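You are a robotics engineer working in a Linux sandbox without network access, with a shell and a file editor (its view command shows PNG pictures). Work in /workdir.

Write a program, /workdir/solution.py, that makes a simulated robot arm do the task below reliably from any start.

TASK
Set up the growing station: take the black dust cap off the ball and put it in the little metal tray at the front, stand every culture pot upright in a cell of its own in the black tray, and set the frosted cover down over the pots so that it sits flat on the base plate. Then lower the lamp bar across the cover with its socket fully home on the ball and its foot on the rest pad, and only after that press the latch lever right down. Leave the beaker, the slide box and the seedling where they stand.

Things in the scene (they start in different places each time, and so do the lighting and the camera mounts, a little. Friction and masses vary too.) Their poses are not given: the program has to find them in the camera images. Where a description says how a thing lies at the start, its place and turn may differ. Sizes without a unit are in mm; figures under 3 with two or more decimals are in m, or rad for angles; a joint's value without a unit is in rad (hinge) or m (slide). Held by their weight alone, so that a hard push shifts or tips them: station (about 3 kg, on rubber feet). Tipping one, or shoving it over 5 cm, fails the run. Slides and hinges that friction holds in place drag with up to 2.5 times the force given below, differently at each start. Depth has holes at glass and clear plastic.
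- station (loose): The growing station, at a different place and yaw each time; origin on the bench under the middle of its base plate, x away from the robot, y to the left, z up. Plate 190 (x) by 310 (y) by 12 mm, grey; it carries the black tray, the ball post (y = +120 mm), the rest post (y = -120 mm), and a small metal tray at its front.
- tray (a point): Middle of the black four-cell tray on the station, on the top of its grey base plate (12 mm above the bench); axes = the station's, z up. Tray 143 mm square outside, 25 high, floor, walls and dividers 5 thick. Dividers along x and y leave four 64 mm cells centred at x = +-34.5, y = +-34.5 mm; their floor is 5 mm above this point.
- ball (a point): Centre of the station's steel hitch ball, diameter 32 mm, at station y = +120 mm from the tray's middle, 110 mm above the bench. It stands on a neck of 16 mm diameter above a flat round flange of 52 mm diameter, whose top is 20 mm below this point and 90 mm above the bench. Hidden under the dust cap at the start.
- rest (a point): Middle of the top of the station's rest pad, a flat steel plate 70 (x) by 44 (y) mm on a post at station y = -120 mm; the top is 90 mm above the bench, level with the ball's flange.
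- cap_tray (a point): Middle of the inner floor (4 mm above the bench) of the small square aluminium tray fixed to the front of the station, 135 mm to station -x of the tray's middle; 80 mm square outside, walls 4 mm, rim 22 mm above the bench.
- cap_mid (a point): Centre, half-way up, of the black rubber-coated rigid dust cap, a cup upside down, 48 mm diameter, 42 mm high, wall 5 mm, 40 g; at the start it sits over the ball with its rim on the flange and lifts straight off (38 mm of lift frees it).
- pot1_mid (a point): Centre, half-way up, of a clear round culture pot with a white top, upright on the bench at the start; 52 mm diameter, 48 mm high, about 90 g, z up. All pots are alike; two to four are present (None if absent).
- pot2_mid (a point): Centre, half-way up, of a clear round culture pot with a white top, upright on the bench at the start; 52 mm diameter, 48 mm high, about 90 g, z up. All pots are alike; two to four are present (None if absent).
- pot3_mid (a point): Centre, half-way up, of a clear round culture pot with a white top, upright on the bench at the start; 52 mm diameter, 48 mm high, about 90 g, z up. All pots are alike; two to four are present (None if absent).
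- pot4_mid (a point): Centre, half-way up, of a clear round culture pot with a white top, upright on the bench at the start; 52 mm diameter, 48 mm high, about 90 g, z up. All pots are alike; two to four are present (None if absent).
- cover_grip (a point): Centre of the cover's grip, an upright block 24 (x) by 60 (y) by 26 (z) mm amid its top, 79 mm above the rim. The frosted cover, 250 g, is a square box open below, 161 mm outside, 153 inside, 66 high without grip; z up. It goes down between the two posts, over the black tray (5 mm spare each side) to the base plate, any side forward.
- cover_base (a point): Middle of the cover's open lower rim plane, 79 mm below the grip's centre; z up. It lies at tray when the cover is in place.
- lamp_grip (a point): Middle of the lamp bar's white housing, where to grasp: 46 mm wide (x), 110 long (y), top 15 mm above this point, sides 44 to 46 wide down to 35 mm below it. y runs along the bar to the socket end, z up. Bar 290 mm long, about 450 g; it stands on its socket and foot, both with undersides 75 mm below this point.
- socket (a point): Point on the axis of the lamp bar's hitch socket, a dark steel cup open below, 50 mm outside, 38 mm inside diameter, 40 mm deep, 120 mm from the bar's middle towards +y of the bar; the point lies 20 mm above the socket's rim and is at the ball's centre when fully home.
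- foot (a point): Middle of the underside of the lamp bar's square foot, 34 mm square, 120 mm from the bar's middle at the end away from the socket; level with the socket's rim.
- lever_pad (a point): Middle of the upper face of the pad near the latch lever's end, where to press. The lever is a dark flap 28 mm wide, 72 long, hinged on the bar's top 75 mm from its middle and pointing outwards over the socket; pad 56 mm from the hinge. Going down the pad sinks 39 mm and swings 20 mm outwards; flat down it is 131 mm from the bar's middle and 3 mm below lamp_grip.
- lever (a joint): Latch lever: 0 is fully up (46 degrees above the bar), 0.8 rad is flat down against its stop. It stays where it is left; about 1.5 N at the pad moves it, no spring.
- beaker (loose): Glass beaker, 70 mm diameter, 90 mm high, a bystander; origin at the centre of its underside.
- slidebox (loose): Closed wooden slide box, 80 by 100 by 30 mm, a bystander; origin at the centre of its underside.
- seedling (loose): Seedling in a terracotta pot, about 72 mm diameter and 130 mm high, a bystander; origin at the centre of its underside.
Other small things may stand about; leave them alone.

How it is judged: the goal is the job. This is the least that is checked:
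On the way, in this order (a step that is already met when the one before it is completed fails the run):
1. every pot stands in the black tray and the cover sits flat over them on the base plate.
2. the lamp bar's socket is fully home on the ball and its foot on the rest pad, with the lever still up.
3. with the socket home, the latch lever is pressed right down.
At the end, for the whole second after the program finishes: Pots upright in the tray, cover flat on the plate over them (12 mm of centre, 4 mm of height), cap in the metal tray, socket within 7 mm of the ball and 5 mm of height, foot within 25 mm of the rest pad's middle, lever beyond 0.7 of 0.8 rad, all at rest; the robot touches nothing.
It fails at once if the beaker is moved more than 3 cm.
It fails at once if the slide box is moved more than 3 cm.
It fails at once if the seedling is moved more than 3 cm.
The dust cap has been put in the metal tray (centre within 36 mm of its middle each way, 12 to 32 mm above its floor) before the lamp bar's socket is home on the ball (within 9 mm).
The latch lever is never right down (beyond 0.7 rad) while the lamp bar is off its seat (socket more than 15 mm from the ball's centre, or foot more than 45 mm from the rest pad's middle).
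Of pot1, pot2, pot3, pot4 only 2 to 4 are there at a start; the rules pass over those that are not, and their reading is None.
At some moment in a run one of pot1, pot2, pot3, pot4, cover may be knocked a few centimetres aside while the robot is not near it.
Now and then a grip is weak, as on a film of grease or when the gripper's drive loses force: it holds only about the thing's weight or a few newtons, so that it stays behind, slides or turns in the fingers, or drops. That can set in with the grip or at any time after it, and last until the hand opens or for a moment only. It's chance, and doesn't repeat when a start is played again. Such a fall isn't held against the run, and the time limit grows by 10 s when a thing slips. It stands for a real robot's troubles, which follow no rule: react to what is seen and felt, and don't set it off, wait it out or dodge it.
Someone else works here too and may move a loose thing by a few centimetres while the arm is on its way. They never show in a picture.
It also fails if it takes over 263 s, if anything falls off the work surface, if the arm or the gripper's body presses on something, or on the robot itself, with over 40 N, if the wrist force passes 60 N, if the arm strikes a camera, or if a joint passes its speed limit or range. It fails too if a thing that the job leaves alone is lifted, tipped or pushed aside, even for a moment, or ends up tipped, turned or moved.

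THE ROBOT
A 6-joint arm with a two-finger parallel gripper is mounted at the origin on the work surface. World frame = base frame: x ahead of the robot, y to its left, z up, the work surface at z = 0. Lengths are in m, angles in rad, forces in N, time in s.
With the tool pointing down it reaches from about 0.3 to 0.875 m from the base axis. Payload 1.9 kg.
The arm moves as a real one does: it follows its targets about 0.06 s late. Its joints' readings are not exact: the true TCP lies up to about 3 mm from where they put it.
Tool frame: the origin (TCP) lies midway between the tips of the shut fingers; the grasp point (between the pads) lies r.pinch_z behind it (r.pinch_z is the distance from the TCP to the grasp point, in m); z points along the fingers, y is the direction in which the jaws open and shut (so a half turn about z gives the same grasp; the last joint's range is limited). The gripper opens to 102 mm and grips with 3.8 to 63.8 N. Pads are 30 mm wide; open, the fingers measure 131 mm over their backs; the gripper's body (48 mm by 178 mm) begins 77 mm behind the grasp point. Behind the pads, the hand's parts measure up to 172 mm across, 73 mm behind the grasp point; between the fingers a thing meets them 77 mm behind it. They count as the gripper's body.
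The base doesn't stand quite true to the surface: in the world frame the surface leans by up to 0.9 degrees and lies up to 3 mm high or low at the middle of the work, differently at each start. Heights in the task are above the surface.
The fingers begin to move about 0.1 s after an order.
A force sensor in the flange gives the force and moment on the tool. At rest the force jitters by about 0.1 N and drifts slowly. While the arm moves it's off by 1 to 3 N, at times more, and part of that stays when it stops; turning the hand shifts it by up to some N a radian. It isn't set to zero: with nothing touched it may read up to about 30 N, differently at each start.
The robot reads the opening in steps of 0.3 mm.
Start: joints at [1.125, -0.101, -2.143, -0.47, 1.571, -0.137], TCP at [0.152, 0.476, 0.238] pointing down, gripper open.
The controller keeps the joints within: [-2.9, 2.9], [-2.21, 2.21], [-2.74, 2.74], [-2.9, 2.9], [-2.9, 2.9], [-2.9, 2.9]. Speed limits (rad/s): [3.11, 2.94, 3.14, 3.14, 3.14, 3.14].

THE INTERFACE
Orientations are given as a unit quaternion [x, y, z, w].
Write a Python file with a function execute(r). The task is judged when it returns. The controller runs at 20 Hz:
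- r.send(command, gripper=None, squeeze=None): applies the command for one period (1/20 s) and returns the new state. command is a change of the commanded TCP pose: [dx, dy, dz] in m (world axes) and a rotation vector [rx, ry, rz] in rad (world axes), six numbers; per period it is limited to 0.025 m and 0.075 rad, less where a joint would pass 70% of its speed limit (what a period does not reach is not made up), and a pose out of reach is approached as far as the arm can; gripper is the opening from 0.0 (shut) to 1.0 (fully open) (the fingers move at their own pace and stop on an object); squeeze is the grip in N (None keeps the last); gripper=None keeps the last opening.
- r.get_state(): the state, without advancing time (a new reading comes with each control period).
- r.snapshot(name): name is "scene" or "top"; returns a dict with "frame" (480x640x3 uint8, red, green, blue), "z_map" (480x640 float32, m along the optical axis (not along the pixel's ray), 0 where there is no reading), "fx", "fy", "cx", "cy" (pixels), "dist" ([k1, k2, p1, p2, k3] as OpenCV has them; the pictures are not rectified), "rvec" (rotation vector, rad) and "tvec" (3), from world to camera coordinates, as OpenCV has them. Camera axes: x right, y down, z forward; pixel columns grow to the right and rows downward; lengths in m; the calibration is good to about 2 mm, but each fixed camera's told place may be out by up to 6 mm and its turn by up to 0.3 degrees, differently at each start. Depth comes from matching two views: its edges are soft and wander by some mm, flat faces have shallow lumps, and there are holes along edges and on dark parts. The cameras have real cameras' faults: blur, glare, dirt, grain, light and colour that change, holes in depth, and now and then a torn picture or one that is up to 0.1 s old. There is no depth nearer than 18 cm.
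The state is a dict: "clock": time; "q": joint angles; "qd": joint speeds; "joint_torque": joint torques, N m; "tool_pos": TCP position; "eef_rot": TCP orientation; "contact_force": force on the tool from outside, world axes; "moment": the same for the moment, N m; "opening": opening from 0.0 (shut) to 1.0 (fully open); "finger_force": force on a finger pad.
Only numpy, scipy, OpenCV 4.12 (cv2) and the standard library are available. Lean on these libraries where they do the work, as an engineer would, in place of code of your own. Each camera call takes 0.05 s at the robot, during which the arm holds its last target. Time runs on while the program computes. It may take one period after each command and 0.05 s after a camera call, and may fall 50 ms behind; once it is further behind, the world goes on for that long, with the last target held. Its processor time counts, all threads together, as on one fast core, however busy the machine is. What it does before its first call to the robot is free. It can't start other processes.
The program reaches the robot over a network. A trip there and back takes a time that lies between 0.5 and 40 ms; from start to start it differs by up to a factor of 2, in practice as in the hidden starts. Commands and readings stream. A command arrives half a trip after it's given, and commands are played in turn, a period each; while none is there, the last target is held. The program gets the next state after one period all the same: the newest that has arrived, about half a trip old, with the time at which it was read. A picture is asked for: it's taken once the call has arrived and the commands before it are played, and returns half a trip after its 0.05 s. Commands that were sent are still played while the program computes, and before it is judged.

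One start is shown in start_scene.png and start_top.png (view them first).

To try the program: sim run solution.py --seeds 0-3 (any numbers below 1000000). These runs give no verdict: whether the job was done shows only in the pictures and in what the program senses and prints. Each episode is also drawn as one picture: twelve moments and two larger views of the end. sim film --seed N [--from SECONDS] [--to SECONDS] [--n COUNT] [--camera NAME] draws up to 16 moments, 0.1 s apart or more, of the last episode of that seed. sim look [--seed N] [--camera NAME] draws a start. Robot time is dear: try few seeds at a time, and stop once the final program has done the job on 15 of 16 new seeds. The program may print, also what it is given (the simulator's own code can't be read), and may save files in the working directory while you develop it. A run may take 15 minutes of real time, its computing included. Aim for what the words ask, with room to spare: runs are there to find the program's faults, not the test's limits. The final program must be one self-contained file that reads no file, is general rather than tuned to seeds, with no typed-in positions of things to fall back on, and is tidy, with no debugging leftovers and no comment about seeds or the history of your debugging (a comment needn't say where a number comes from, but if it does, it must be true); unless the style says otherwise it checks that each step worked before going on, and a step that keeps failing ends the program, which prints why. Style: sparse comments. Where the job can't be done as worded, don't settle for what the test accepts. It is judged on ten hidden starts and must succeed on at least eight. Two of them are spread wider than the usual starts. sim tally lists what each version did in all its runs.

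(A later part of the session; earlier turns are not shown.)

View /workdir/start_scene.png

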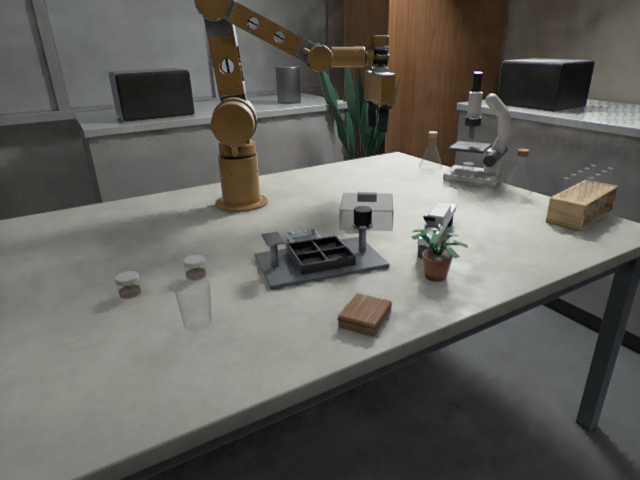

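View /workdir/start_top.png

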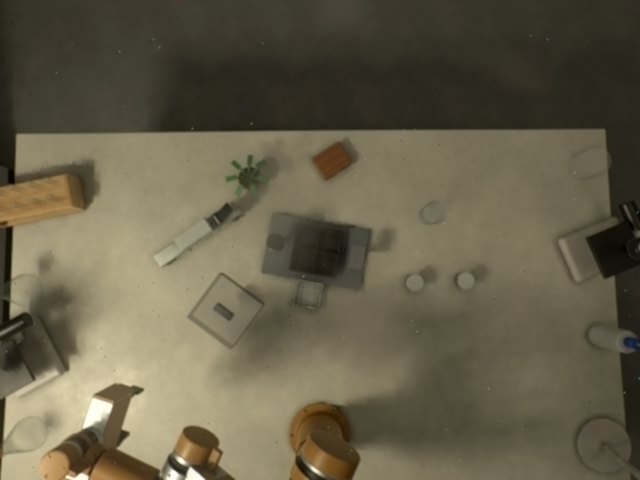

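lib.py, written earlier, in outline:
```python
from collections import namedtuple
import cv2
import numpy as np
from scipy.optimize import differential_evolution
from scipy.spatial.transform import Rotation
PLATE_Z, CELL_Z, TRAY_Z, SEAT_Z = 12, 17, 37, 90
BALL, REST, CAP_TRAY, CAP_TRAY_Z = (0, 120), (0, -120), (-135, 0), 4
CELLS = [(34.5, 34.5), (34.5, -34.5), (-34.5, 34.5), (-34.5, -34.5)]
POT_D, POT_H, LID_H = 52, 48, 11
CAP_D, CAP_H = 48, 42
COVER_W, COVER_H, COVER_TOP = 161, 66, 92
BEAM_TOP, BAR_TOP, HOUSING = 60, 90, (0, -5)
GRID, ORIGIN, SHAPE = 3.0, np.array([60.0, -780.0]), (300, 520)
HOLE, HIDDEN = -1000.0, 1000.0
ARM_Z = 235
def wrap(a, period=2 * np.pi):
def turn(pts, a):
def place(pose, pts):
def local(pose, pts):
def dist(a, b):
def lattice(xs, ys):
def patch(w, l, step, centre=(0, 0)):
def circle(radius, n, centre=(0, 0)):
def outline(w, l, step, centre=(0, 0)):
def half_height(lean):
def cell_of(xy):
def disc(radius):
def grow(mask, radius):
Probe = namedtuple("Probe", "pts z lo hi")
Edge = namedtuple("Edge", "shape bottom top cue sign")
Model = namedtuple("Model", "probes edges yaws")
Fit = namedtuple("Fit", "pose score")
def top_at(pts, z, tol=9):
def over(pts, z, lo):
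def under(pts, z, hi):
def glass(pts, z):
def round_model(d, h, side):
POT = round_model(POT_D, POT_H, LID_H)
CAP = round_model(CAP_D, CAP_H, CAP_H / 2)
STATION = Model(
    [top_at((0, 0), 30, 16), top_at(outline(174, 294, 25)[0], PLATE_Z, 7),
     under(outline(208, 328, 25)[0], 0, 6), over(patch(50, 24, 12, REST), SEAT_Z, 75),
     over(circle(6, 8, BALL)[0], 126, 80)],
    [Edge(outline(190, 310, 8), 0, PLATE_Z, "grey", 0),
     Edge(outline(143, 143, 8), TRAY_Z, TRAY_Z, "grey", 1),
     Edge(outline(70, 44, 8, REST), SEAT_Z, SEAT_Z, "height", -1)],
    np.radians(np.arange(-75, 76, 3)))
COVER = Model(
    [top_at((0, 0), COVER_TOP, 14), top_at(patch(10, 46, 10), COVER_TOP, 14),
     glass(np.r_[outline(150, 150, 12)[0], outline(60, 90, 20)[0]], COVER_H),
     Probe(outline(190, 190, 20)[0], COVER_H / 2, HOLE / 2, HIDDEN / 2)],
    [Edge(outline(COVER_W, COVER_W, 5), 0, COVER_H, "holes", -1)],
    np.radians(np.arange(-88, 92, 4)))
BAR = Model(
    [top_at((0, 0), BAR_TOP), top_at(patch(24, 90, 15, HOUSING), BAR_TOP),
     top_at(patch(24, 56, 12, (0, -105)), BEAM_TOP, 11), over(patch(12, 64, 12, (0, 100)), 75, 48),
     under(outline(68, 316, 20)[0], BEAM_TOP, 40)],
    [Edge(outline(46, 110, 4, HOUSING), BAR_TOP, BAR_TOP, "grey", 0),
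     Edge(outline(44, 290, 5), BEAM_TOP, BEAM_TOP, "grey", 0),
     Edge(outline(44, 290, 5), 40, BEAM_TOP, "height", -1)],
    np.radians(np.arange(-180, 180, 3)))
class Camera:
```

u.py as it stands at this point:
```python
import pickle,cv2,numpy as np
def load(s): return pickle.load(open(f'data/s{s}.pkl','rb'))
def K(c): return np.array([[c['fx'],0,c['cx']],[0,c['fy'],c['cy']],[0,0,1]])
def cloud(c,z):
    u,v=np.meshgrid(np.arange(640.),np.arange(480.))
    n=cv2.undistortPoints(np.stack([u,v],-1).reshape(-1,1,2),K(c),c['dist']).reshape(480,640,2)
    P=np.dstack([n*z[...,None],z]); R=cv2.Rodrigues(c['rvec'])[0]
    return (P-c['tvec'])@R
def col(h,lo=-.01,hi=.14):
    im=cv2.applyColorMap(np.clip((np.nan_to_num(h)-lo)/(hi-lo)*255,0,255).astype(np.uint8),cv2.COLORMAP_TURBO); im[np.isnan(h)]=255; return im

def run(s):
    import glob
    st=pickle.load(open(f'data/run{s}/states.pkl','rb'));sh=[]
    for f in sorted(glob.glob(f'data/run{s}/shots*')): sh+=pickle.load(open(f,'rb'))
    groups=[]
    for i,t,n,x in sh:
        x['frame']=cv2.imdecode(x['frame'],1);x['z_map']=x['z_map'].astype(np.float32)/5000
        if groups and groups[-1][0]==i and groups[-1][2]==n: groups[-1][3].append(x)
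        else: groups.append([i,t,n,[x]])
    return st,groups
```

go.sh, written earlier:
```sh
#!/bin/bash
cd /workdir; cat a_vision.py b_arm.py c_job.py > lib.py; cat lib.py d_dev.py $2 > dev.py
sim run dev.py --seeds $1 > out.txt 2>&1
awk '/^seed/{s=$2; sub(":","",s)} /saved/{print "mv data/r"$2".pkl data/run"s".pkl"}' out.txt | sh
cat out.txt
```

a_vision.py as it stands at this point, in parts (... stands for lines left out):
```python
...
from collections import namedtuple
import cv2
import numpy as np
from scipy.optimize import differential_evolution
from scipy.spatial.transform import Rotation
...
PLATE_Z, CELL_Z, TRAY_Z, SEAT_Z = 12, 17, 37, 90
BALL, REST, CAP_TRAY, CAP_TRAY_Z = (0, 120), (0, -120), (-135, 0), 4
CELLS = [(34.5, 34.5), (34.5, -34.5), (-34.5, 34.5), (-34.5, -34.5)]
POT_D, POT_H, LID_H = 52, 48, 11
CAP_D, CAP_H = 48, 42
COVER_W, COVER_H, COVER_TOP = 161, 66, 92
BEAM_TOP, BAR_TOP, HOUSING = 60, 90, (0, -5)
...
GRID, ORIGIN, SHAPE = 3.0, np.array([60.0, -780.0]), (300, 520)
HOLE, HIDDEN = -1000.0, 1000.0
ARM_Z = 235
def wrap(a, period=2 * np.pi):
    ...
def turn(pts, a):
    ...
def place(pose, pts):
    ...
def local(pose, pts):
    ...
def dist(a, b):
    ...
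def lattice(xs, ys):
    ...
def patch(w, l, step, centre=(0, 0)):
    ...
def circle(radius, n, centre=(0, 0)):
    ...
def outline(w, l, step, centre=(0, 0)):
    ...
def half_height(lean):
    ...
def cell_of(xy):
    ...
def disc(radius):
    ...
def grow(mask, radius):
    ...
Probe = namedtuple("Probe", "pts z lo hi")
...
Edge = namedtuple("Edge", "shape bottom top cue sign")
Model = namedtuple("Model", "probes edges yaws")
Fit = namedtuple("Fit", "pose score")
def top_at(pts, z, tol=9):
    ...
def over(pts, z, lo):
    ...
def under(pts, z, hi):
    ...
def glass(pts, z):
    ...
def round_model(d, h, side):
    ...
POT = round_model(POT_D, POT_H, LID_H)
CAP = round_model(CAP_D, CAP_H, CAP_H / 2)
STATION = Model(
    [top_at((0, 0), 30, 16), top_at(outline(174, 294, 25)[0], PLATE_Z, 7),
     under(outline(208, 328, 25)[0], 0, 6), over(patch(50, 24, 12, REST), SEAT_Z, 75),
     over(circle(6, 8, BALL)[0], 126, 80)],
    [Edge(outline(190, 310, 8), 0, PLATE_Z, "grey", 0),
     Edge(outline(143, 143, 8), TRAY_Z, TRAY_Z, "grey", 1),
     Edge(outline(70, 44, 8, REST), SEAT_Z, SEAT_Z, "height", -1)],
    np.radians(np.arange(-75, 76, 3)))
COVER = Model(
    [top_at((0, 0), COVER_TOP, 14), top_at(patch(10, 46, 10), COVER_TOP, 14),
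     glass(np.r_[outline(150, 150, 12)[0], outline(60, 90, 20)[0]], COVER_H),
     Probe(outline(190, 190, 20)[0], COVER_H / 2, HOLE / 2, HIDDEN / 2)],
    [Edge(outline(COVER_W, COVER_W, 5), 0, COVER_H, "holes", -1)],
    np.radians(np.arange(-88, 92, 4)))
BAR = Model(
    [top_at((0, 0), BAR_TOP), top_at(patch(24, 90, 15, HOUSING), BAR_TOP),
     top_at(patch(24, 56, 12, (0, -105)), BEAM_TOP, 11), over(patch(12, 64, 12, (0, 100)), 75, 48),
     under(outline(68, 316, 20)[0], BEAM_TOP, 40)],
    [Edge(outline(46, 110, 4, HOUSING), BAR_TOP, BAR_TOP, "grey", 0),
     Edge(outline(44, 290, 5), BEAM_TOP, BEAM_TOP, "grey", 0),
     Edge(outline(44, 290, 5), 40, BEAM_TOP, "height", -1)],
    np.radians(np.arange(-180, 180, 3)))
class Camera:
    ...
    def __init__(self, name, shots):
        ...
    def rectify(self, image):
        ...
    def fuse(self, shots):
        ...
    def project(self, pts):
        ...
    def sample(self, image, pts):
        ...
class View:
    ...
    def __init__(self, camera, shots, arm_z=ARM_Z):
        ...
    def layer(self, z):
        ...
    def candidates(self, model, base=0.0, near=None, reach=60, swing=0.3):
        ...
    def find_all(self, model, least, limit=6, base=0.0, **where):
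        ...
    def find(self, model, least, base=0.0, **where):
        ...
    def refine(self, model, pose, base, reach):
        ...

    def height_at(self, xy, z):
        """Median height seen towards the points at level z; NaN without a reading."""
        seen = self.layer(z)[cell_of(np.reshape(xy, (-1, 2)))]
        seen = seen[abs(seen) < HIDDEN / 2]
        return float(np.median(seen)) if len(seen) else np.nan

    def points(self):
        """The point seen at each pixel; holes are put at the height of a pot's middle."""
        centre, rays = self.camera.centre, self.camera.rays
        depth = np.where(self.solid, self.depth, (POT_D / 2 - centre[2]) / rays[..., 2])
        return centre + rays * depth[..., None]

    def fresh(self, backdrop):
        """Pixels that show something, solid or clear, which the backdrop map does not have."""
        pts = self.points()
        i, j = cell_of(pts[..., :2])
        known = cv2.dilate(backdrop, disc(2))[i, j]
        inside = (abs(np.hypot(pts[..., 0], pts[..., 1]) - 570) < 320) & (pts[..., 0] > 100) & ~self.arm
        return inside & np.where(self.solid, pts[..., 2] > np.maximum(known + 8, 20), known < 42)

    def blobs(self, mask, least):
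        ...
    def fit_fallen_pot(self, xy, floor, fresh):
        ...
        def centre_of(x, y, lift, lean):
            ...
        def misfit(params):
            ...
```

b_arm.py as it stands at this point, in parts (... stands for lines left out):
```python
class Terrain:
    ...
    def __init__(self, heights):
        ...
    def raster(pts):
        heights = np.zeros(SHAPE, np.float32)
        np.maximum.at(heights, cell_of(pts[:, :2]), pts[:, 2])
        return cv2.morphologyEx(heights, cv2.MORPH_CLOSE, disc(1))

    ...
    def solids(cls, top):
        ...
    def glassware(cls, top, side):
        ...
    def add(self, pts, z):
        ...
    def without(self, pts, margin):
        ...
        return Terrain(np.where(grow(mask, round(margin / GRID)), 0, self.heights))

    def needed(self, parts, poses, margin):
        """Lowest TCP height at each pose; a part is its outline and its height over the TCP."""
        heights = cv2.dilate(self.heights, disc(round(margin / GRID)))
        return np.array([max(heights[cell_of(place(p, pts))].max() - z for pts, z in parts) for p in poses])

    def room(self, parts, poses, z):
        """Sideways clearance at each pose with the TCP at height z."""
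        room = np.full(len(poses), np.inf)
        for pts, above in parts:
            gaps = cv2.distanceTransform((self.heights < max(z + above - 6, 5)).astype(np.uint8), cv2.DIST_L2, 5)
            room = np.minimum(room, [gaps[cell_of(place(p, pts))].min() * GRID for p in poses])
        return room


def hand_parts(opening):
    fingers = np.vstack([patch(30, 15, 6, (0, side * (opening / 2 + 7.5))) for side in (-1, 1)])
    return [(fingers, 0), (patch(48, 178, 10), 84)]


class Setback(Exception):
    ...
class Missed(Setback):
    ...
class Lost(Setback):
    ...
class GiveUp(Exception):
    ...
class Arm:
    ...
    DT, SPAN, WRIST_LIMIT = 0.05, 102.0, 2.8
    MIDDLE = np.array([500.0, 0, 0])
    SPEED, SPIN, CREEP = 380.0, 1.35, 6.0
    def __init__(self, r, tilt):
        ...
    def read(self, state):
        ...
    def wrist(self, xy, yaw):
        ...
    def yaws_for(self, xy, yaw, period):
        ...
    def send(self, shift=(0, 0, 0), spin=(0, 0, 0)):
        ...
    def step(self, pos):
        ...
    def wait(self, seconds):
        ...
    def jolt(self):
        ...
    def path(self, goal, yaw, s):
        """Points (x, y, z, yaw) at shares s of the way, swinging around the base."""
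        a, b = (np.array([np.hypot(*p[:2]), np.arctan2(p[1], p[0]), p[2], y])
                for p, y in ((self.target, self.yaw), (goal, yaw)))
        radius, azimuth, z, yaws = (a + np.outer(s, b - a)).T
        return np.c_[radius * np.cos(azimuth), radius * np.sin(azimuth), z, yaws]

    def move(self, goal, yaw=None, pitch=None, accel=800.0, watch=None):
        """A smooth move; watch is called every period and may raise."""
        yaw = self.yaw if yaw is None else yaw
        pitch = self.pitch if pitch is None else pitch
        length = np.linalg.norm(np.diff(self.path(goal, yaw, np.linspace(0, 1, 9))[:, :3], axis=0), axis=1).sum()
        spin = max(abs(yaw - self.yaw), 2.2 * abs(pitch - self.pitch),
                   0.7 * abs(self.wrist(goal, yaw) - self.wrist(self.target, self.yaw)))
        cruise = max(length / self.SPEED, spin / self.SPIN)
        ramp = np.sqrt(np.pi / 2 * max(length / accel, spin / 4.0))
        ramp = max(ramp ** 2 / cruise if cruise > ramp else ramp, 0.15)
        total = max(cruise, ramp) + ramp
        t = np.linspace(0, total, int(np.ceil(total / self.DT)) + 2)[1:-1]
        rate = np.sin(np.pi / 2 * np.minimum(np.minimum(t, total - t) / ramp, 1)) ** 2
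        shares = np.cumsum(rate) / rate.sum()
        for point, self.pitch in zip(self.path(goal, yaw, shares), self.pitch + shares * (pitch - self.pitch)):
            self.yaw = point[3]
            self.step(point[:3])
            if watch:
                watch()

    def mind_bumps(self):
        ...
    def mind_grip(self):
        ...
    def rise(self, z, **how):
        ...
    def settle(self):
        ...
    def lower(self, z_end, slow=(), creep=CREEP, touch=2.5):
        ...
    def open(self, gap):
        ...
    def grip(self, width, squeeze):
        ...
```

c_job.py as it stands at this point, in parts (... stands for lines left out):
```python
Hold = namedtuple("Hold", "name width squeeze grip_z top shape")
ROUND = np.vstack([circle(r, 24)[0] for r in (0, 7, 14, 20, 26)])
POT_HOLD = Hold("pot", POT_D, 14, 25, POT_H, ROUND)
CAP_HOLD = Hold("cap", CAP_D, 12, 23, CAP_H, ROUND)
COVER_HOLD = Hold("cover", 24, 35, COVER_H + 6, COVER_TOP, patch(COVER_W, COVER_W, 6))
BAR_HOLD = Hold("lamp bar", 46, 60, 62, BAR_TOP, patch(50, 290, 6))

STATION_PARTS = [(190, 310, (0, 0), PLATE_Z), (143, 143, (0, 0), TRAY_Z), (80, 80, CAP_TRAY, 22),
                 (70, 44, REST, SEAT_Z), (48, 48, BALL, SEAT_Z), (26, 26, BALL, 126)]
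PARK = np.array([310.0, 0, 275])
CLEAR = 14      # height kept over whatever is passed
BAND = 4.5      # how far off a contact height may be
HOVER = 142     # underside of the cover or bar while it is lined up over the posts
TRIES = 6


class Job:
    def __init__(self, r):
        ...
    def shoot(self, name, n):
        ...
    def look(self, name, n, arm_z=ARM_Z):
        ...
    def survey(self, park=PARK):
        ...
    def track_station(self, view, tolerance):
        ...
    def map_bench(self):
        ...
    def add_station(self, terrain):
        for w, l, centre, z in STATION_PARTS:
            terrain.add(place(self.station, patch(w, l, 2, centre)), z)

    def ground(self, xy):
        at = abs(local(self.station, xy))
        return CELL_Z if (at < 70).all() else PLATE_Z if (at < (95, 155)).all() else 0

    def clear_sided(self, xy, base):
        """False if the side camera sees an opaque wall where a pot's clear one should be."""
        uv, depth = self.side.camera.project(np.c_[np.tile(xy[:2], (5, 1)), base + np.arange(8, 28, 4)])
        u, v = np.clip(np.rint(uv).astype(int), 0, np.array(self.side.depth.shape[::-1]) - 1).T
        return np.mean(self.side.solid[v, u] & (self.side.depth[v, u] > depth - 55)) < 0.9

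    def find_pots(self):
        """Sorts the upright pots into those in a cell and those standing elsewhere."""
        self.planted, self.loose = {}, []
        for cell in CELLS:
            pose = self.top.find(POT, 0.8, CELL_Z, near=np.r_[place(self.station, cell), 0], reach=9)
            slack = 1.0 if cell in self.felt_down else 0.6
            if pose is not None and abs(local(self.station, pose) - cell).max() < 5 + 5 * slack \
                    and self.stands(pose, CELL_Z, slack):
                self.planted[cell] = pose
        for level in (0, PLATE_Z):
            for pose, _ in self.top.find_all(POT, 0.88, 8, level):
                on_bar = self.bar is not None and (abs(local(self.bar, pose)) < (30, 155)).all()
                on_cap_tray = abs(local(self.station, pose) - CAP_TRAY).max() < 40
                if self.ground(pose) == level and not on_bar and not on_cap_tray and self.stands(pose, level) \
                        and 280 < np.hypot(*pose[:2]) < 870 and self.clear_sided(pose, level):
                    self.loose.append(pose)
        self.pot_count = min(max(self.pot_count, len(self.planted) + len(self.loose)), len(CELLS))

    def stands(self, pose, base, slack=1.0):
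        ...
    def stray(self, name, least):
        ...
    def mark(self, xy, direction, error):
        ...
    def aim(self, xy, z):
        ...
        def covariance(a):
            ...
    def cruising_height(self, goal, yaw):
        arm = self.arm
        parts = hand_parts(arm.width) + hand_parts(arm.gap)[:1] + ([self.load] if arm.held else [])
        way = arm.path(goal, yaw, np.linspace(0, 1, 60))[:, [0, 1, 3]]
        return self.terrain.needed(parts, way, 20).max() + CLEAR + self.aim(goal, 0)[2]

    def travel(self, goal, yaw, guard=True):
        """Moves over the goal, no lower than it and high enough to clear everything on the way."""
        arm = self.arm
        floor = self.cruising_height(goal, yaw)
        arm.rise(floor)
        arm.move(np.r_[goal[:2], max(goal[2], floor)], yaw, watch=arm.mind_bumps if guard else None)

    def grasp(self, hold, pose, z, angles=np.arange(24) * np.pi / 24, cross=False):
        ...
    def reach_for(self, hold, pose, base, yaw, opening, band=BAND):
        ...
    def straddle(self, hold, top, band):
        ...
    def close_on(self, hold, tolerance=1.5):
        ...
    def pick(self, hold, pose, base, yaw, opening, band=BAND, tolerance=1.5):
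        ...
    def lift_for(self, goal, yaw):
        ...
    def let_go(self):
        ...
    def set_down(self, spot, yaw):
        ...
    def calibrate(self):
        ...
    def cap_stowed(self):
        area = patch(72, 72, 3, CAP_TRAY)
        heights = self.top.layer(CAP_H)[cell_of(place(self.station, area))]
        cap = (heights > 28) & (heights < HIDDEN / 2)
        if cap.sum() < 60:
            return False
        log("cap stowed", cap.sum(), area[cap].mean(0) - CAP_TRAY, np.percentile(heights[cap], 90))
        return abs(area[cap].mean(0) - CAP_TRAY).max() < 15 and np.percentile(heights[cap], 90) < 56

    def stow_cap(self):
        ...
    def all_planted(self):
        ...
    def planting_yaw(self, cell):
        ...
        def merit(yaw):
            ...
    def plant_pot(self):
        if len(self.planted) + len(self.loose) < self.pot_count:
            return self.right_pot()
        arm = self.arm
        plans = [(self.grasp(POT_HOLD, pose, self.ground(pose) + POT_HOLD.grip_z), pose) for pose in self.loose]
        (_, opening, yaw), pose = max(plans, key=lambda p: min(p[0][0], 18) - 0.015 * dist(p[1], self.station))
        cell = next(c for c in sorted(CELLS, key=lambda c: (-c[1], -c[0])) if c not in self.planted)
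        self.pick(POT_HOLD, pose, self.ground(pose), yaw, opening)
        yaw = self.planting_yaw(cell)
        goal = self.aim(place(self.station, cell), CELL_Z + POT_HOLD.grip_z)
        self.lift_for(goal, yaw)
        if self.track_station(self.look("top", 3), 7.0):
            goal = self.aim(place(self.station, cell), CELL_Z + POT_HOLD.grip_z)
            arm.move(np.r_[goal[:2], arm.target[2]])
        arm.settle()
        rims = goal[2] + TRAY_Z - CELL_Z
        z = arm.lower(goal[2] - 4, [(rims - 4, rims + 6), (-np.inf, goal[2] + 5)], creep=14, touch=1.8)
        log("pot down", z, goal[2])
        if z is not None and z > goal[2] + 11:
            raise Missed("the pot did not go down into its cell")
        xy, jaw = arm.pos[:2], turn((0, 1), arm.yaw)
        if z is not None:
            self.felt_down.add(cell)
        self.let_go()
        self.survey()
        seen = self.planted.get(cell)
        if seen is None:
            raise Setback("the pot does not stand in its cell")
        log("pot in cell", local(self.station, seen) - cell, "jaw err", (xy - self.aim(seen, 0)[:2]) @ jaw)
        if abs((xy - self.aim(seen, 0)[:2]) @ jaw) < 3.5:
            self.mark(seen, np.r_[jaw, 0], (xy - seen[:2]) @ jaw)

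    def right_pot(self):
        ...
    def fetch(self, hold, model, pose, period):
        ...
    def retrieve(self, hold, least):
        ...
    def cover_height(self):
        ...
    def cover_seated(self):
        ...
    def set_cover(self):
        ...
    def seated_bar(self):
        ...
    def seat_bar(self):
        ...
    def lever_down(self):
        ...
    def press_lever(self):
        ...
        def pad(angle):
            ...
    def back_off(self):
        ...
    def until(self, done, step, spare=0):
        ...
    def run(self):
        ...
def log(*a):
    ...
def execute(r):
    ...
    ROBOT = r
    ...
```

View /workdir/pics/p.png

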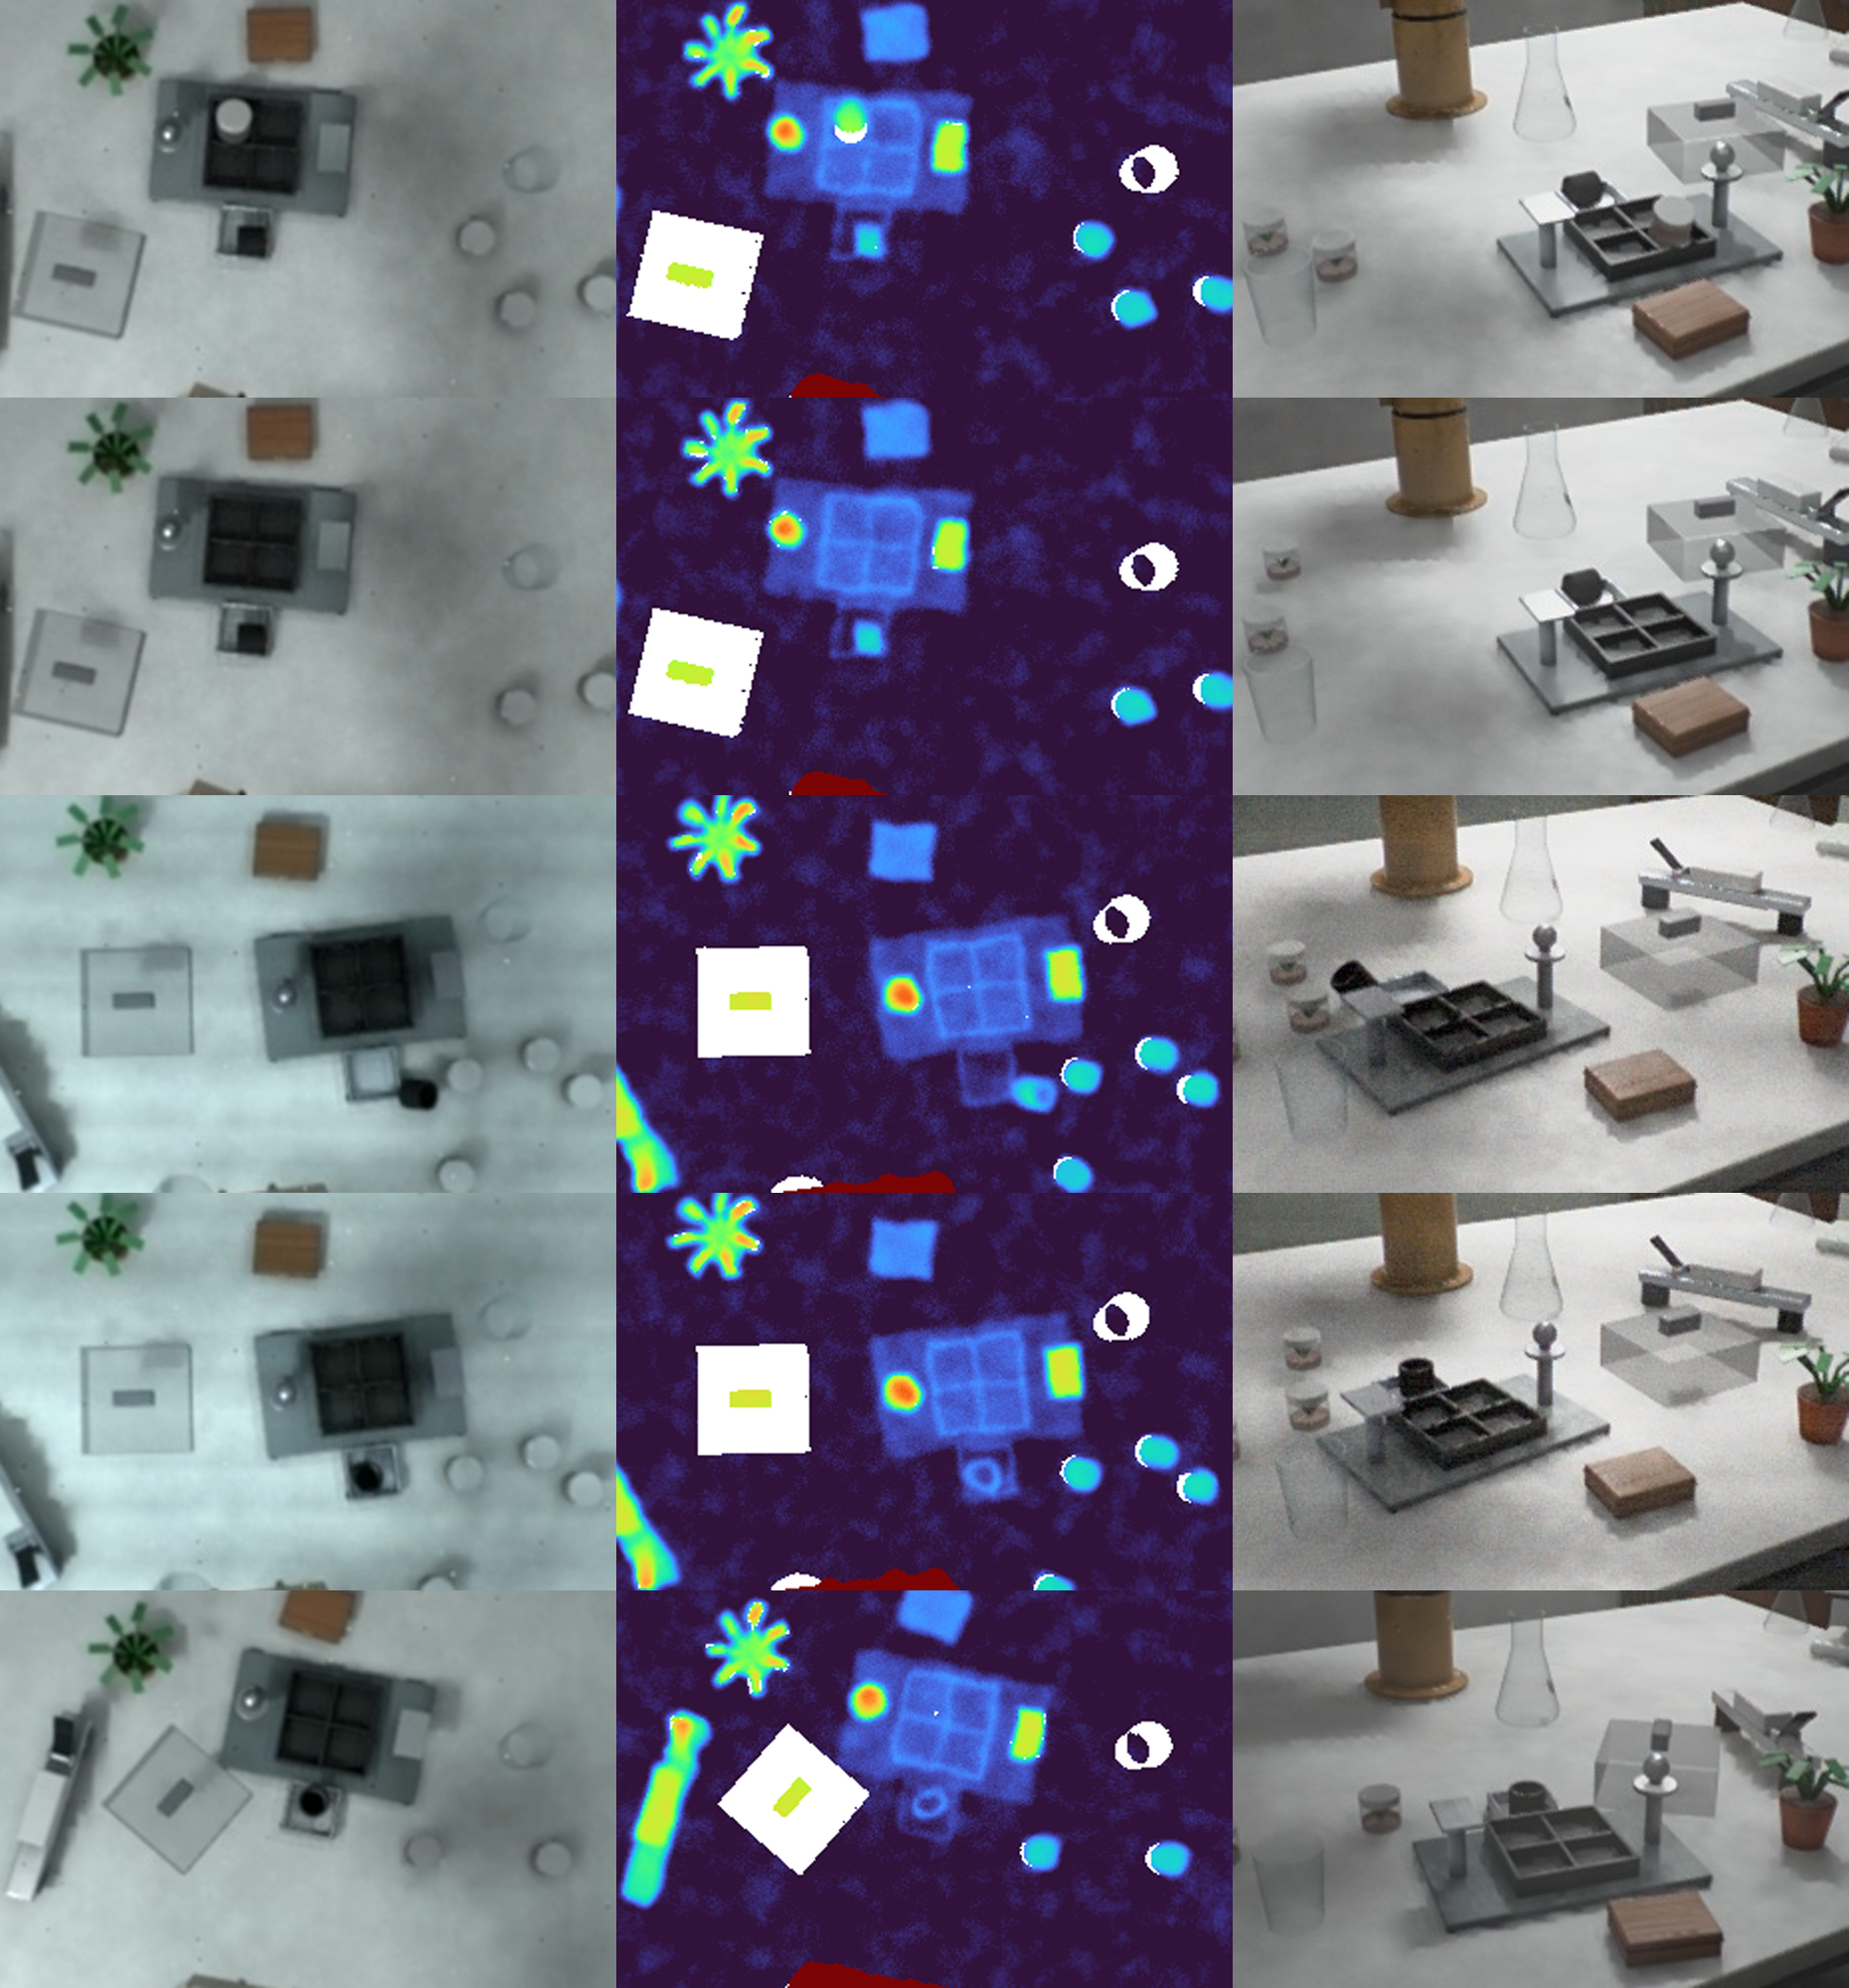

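```bash
cd /workdir; sim film --seed 13 --from 94.3 --to 97.3 --n 12 --camera scene; sim film --seed 13 --from 66 --to 83 --n 12 --camera scene; ls -t pics | head -3
```

```text
picture: /workdir/pics/part_1_13.png
picture: /workdir/pics/part_2_13.png
part_2_13.png
part_1_13.png
p.png
```

View /workdir/pics/part_1_13.png

View /workdir/pics/part_2_13.png

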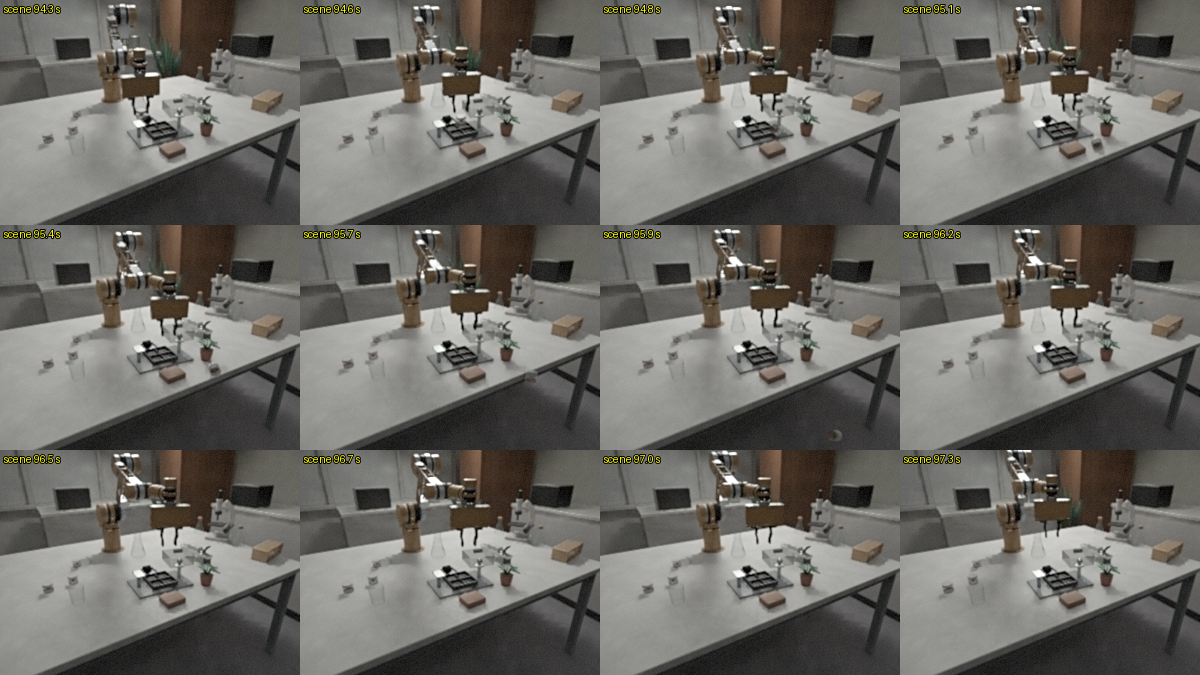

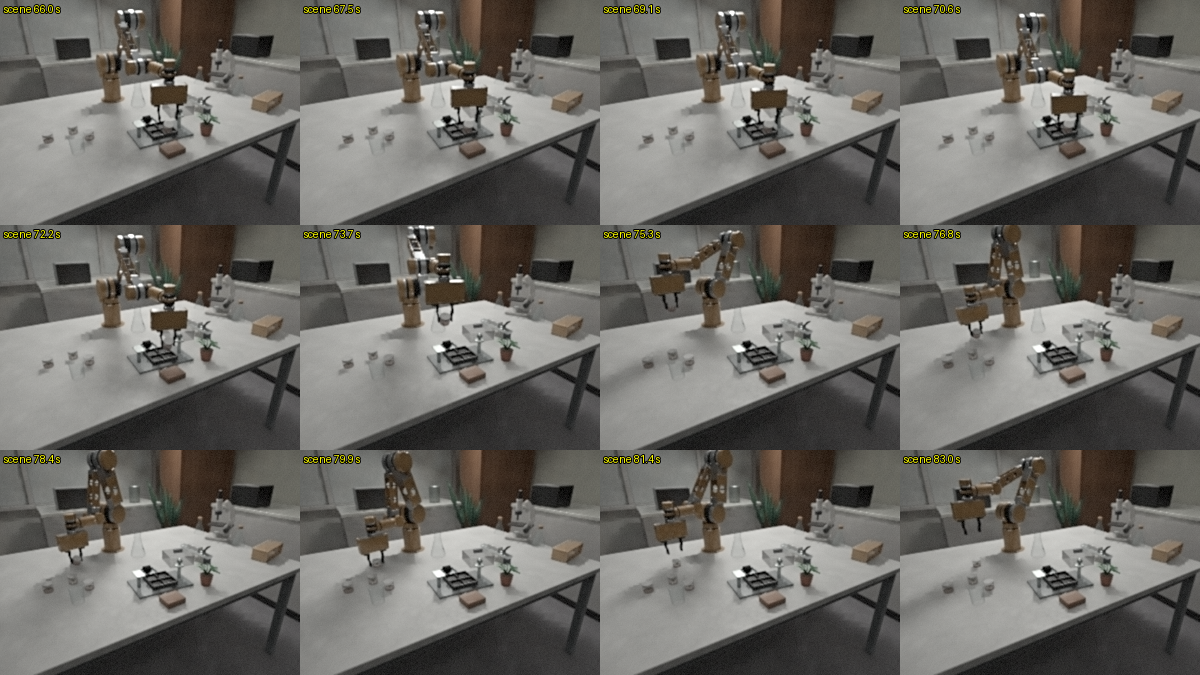

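```bash
cd /workdir; python3 - <<'E'
s=open('a_vision.py').read()
s=s.replace("np.maximum(known + 8, 20)","np.maximum(known + 8, 13)").replace("cv2.MORPH_CLOSE, disc(1))\n        mask = cv2.morphologyEx(mask, cv2.MORPH_OPEN, disc(2))","cv2.MORPH_CLOSE, disc(2))\n        mask = cv2.morphologyEx(mask, cv2.MORPH_OPEN, disc(2))")
s=s.replace('''    def points(self):''','''    def brightness(self, xy, z):
        pts = np.c_[xy, np.full(len(xy), z)]
        return float(np.median(self.camera.sample(self.cues["grey"][0], pts[None])))

    def points(self):''')
open('a_vision.py','w').write(s)
s=open('b_arm.py').read()
s=s.replace("pitch=None, accel=800.0, watch=None","pitch=None, speed=SPEED, accel=800.0, watch=None").replace("length / self.SPEED","length / speed")
s=s.replace('''    def room(self''','''    def detour(self, start, goal, radius):
        """A corner on the way that keeps a round load low, or None if the straight way is as good."""
        heights = cv2.dilate(self.heights, disc(round(radius / GRID)))
        corners = patch(400, 400, 12, goal[:2])
        corners = np.r_[[start[:2]], corners[abs(np.hypot(*corners.T) - 580) < 260]]
        cost = np.r_[0, np.full(len(corners) - 1, 1500.0)]
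        for end in (start, goal):
            line = swing(corners, end[:2], np.linspace(0, 1, 50))
            cost += (heights[cell_of(line)].max(0) + 15) * np.hypot(*(corners - end[:2]).T)
        return corners[cost.argmin()] if cost.argmin() else None

    def room(self''')
s=s.replace('''def hand_parts(opening):''','''def swing(start, end, shares):
    """Points at the given shares of the way, blending distance from the base and bearing."""
    a, b = (np.log(p[..., 0] + 1j * p[..., 1]) for p in (np.asarray(start), np.asarray(end)))
    w = np.exp(a + np.multiply.outer(shares, b - a))
    return np.stack([w.real, w.imag], -1)


def hand_parts(opening):''')
a=s.index("    def path(");b=s.index("    def move(")
s=s[:a]+'''    def path(self, goal, yaw, shares):
        """Points (x, y, z, yaw) at the given shares of the way to the goal."""
        return np.c_[swing(self.target, goal, shares), self.target[2] + shares * (goal[2] - self.target[2]),
                     self.yaw + shares * (yaw - self.yaw)]

'''+s[b:]
open('b_arm.py','w').write(s)
s=open('c_job.py').read()
s=s.replace("return self.terrain.needed(parts, way, 20).max() + CLEAR + self.aim(goal, 0)[2]","return self.terrain.needed(parts, way, MARGIN if self.marks else 2 * MARGIN).max() + CLEAR + offset[2]")
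s=s.replace('''        way = arm.path(goal, yaw, np.linspace(0, 1, 60))[:, [0, 1, 3]]
''','''        offset = self.aim(goal, 0) - np.r_[goal[:2], 0]
        way = arm.path(goal, yaw, np.linspace(0, 1, 70))[:, [0, 1, 3]] - np.r_[offset[:2], 0]
''')
s=s.replace("BAND = 4.5","MARGIN = 12     # and the distance kept beside it\nBAND = 4.5")
s=s.replace('''        arm.move(np.r_[goal[:2], max(goal[2], floor)], yaw, watch=arm.mind_bumps if guard else None)
''','''        # A thing that drops from a height should not be flung as well.
        speed = 170 if arm.held and arm.target[2] - self.hold.grip_z > 35 else Arm.SPEED
        arm.move(np.r_[goal[:2], max(goal[2], floor)], yaw, speed=speed, watch=arm.mind_bumps if guard else None)
''')
s=s.replace('''        self.lift_for(goal, yaw)
        if self.track''','''        corner = self.terrain.detour(pose, place(self.station, cell), POT_D / 2 + MARGIN + 10)
        if corner is None:
            self.lift_for(goal, yaw)
        else:
            self.lift_for(self.aim(corner, POT_HOLD.grip_z), yaw)
            self.travel(goal, yaw)
        if self.track''')
s=s.replace('''        area = patch(72, 72, 3, CAP_TRAY)''','''        area = patch(60, 60, 3, CAP_TRAY)''').replace("heights > 28) & (heights <","heights > 17) & (heights <").replace("cap.sum() < 60","cap.sum() < 50")
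s=s.replace("self.top.layer(CAP_H)[cell_of(place(self.station, area))]","self.top.layer(CAP_H - 10)[cell_of(place(self.station, area))]")
s=s.replace("< 870 and self.clear_sided(pose, level):","< 870 and self.looks_like_pot(pose, level):")
s=s.replace('''    def clear_sided(self, xy, base):
        """False if the side camera sees an opaque wall where a pot's clear one should be."""
''','''    def looks_like_pot(self, xy, base):
        """The top must not be dark, nor the wall opaque to the side camera."""
        lid, around = (self.top.brightness(circle(r, 16, xy[:2])[0], base + POT_H) for r in (12, 50))
        if lid < 0.55 * around:
            return False
''')
open('c_job.py','w').write(s)
E
cat a_vision.py b_arm.py c_job.py > lib.py
cat > t7.py <<'E'
import lib,time
from lib import *
from u import run,load
lib.log=lambda *a:None
def job(g,st):
    class R:
        i=0
        def snapshot(z,n): z.i+=1;return g[0 if n=='top' else 1][3][z.i%6]
        def get_state(z): return st[0]
    return Job(R())
for s in range(4,16):
    st,g=run(s);j=job(g,st);out=[];rat=[]
    for p in j.loose:
        c=j.terrain.without(p[:2]+ROUND,14).detour(p,place(j.station,CELLS[0]),48)
        rat.append((round(j.top.brightness(circle(12,16,p[:2])[0],48)/j.top.brightness(circle(50,16,p[:2])[0],48),2),None if c is None else local(j.station,c).round().tolist()))
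    for k in g:
        if k[2]=='top' and len(k[3])>=5 and k[1]<70:
            j.top=View(j.cameras['top'],k[3]);h=j.top.layer(32)[cell_of(place(j.station,patch(60,60,3,CAP_TRAY)))];out.append((int(((h>17)&(h<500)).sum()),bool(j.cap_stowed())))
    dips=[round(x['clock'],1) for a,x in zip(st[:-4],st[4:]) if a['g']==0 and x['g']==0 and x['opening']>.2 and abs(a['opening']-x['opening'])<.01 and x['finger_force']<.5*x['sq']]
    print(s,out,rat,dips)
E
python3 t7.py
```

```text
4 [(0, False), (0, False), (252, True), (247, True)] [(1.05, [-146.0, -93.0]), (1.02, [-121.0, -100.0]), (1.1, [104.0, -156.0])] []
5 [(0, False), (0, False), (236, True), (246, True)] [(1.01, [-85.0, -72.0]), (1.0, [-153.0, -102.0])] []
6 [(0, False), (0, False), (0, False), (247, True), (250, True)] [(0.99, [-157.0, -118.0]), (1.03, [-147.0, -94.0]), (1.01, [117.0, -161.0]), (0.97, [-100.0, -79.0])] [30.9, 31.0, 31.0, 31.1, 31.1, 31.2, 31.2, 31.3, 31.3, 31.4, 31.4]
7 [(0, False), (0, False), (250, True), (253, True), (247, True)] [(1.03, [-152.0, -93.0]), (1.06, [-151.0, -105.0]), (1.06, [-128.0, -102.0])] [60.3, 60.3, 60.4, 60.4, 60.5]
8 [(0, False), (0, False), (245, True), (245, True), (257, True)] [(1.0, [-134.0, -101.0]), (1.0, [-146.0, -100.0]), (1.0, [-146.0, -100.0]), (1.0, [-181.0, -96.0])] []
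9 [(0, False), (0, False), (0, False), (226, True)] [(1.02, [-83.0, -71.0]), (1.03, [-184.0, -131.0]), (1.19, [-146.0, -100.0]), (1.07, [-158.0, -111.0])] []
10 [(0, False), (0, False), (208, True), (206, True)] [(1.08, [-92.0, -78.0]), (1.09, [-149.0, -98.0]), (1.09, [-14.0, -44.0])] []
11 [(2, False), (5, False), (185, True), (180, True), (185, True)] [(1.01, [-130.0, -105.0]), (0.99, [-121.0, -92.0])] []
12 [(0, False), (0, False), (0, False), (0, False), (293, True)] [(1.35, [-146.0, -111.0]), (1.09, [-148.0, -100.0])] []
13 [(0, False), (0, False), (0, False), (204, True), (205, True)] [(1.11, [-118.0, -98.0]), (1.04, [-153.0, -102.0]), (1.13, [-118.0, -98.0]), (1.13, [-141.0, -112.0])] []
14 [(0, False), (0, False), (11, False), (193, True), (193, True), (189, True), (209, True), (189, True)] [(1.04, [-128.0, -96.0]), (1.17, [-127.0, -13.0]), (1.07, [-88.0, -66.0]), (1.13, [-88.0, -66.0])] []
15 [(0, False), (0, False), (0, False), (132, True), (151, True), (129, True), (157, True), (145, True)] [(1.09, [-145.0, -95.0]), (1.03, [-89.0, -72.0])] []
```

```bash
cd /workdir; cat > h_pot.py <<'E'

def run(self):
    self.until(lambda: self.marks, self.calibrate)
    arm = self.arm
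    pose = min(self.loose, key=lambda p: np.hypot(*p[:2]))
    _, o, yaw = self.grasp(POT_HOLD, pose, 25, [np.arctan2(pose[1], pose[0])])
    self.pick(POT_HOLD, pose, 0, yaw, o)
    arm.rise(90); arm.move(arm.target, pitch=1.05); arm.lower(30, [(-np.inf, 50)], creep=14, touch=2)
    arm.open(80); arm.wait(.3); arm.rise(130); arm.move(arm.target, pitch=0.0); self.survey()
    n = self.pot_count
    self.until(lambda: len(self.planted) >= 2, self.plant_pot, spare=2)
Job.run = run
E
cat > h_big.py <<'E'

def run(self):
    self.until(lambda: self.marks, self.calibrate)
    self.until(self.cap_stowed, self.stow_cap)
    self.until(self.cover_seated, self.set_cover)
    self.until(lambda: self.seated_bar() is not None, self.seat_bar)
Job.run = run
E
sed "s/^PLAN = .*/PLAN = {'pot': [0.6]}/" h_drop.py | cat - h_pot.py > h1.py
sed "s/^PLAN = .*/PLAN = {'cover': [0.75], 'lamp bar': [0.35]}/" h_drop.py | cat - h_big.py > h2.py
./go.sh 16-17 h1.py | grep -v -e ' station ' -e ' stands ';./go.sh 18-19 h2.py | grep -v -e ' station ' -e ' stands '
```

```text
seed 16: ran (137.94 s, 2.35 s of it while the program computed)
  peaks (forces smoothed over 0.04 s; joint_speed as a share of its limit): {'wrist_N': 22.18, 'joint_speed': 0.56}; upsets: ['pot1 was moved 20 mm at 3.7 s']
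  printed:
    12.1 grip pot 51.84 13.99 [ 391.87 -242.77   29.16]
    17.5 grip pot 51.84 14.0 [ 392.11 -243.33   29.54]
    21.9 calib side 0.94 1.0
    21.9 calib [5.99 3.88 4.15]
    28.3 grip pot 51.84 13.99 [ 391.58 -243.27   28.49]
    40.0 fallen [   0.37  400.31 -258.43   26.4     1.57   -0.5 ] [   0.82  695.23 -395.95   30.52    2.85   -1.25]
    48.8 grip pot 52.6 13.67 [ 406.21 -254.56   17.93]
    58.7 fallen [   0.21  213.92 -303.13   26.83    1.54    0.16] [   0.8   696.32 -396.17   30.87    2.83   -1.  ]
    68.9 grip pot 51.84 13.91 [ 219.84 -299.05   18.61]
    89.5 grip pot 51.84 13.99 [ 450.63 -344.32   28.4 ]
    DROP 92.65 [ 614. -123.   78.]
    95.0 pot down 61.6 45.97
    95 s, plant_pot: the pot did not go down into its cell
    109.7 grip pot 51.84 13.99 [ 451.82 -344.28   28.45]
    116.2 pot down 46.68 45.97
    120.1 pot in cell [ 1.71 -0.39] jaw err -1.0
    126.2 grip pot 51.84 14.0 [ 544.88 -448.15   28.52]
    132.2 pot down 47.05 46.01
    136.5 pot in cell [ 0.58 -1.04] jaw err 1.03
    Done: 4 pots planted, cover and lamp bar seated, lever down.
    saved 233882
seed 17: ran (73.66 s, 2.18 s of it while the program computed)
  peaks (forces smoothed over 0.04 s; joint_speed as a share of its limit): {'wrist_N': 20.27, 'joint_speed': 0.42}; upsets: ['pot4 knocked at 38.8 s']
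  printed:
    12.8 grip pot 51.84 13.98 [ 279.04 -331.81   28.24]
    18.3 grip pot 51.84 13.99 [ 279.36 -331.99   28.45]
    22.1 calib side 0.94 0.94
    22.1 calib [ 8.2  -9.16  3.08]
    27.7 grip pot 51.84 14.0 [ 279.02 -331.52   27.42]
    38.8 fallen [   0.31  284.1  -341.1    30.4     1.37   -0.77]
    48.0 grip pot 0.51 0.0 [ 292.12 -350.37   21.19]
    48 s, plant_pot: the fingers closed to 1 mm on the pot
    52.6 fallen
    52 s, plant_pot: a pot is not to be seen
    55.5 fallen
    55 s, plant_pot: a pot is not to be seen
    58.3 fallen
    58 s, plant_pot: a pot is not to be seen
    61.0 fallen
    60 s, plant_pot: a pot is not to be seen
    63.8 fallen
    63 s, plant_pot: a pot is not to be seen
    66.7 fallen
    66 s, plant_pot: a pot is not to be seen
    69.4 fallen
    69 s, plant_pot: a pot is not to be seen
    Giving up: plant_pot keeps failing: a pot is not to be seen
    saved 126919
seed 16 drawn, picture: /workdir/pics/film_35_16.png
seed 17 drawn, picture: /workdir/pics/film_35_17.png
2 run
seed 18: ran (104.61 s, 1.68 s of it while the program computed)
  peaks (forces smoothed over 0.04 s; joint_speed as a share of its limit): {'wrist_N': 24.93, 'joint_speed': 0.58}; upsets: ['pot1 was moved 35 mm at 3.1 s', 'pot3 knocked at 19.3 s']
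  printed:
    12.2 grip pot 51.84 13.99 [ 425.24 -206.67   28.82]
    17.6 grip pot 51.84 14.0 [ 425.64 -206.56   29.05]
    22.0 calib side 0.91 1.0
    22.0 calib [ 0.71 -4.42  3.73]
    28.5 grip cap 47.52 12.0 [681.59  83.63 115.41]
    33.9 cap down 29.68 30.65
    38.0 cap stowed 260 [-0.2  1.6] 46.74
    44.4 grip cover 23.89 34.95 [572.04 269.27  74.94]
    DROP 47.25 [651.  57. 217.]
    48 s, set_cover: it slipped out of the fingers
    51.1 retrieve [674.84  26.11   0.15] (26.034778594970703, 60.29234313964844) 143.92
    59.3 grip cover 24.14 34.4 [675.59  22.04 129.69]
    77.0 grip cover 23.89 34.86 [573.07 267.23  74.79]
    81.7 held cover 0.04 2.12 -0.0
    85.8 cover down 88.01 87.6
    89.5 cover seat [ 0.93 -0.09] 10.55
    96.8 grip lamp bar 45.99 59.6 [441.68 385.78  64.95]
    DROP 99.2083 [549. 268. 205.]
    100 s, seat_bar: it slipped out of the fingers
    103.2 retrieve [663.15 200.5    2.63] (298.5313720703125, 98.42774963378906) 52.1
    Giving up: the lamp bar has fallen over, and I cannot stand it up
    saved 30545
seed 19: ran (126.45 s, 1.94 s of it while the program computed)
  peaks (forces smoothed over 0.04 s; joint_speed as a share of its limit): {'wrist_N': 17.46, 'joint_speed': 0.47}; upsets: ['cover knocked at 11.9 s']
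  printed:
    13.5 grip pot 51.84 13.99 [ 454.95 -404.89   26.91]
    19.3 grip pot 51.84 14.0 [ 455.34 -404.72   27.  ]
    24.2 calib side 0.91 0.91
    24.2 calib [-4.45 -5.1   2.07]
    30.7 grip cap 47.26 12.0 [680.43   1.66 113.94]
    36.2 cap down 28.04 28.98
    40.3 cap stowed 223 [-3.38 -0.11] 45.58
    46.7 grip cover 23.89 34.95 [582.56 189.63  72.99]
    DROP 49.5667 [652. -24. 216.]
    50 s, set_cover: it slipped out of the fingers
    53.5 retrieve [671.65 -53.33   0.05] (25.0335750579834, 60.718238830566406) 143.45
    61.7 grip cover 24.39 34.37 [667.51 -58.23 127.52]
    79.1 grip cover 23.89 34.96 [580.42 187.88  73.17]
    83.5 held cover -0.39 0.36 0.01
    87.7 cover down 85.85 85.97
    91.4 cover seat [ 0.97 -1.08] 11.34
    97.9 grip lamp bar 45.99 59.18 [440.4  315.78  63.76]
    DROP 100.7833 [553. 190. 206.]
    101 s, seat_bar: it slipped out of the fingers
    111.0 grip lamp bar 45.99 59.58 [583.03 156.84  63.21]
    115.3 foot 4.29
    115.3 held lamp bar -1.45 0.85 -0.01
    121.6 bar down 153.9 153.97 [-4.28 -0.62  5.43]
    125.0 bar seat [-2.14 -0.95] [-1.95 -0.95] 180.28
    Done: 3 pots planted, cover and lamp bar seated, lever down.
    saved 81217
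seed 18 drawn, picture: /workdir/pics/film_37_18.png
seed 19 drawn, picture: /workdir/pics/film_37_19.png
2 run
```

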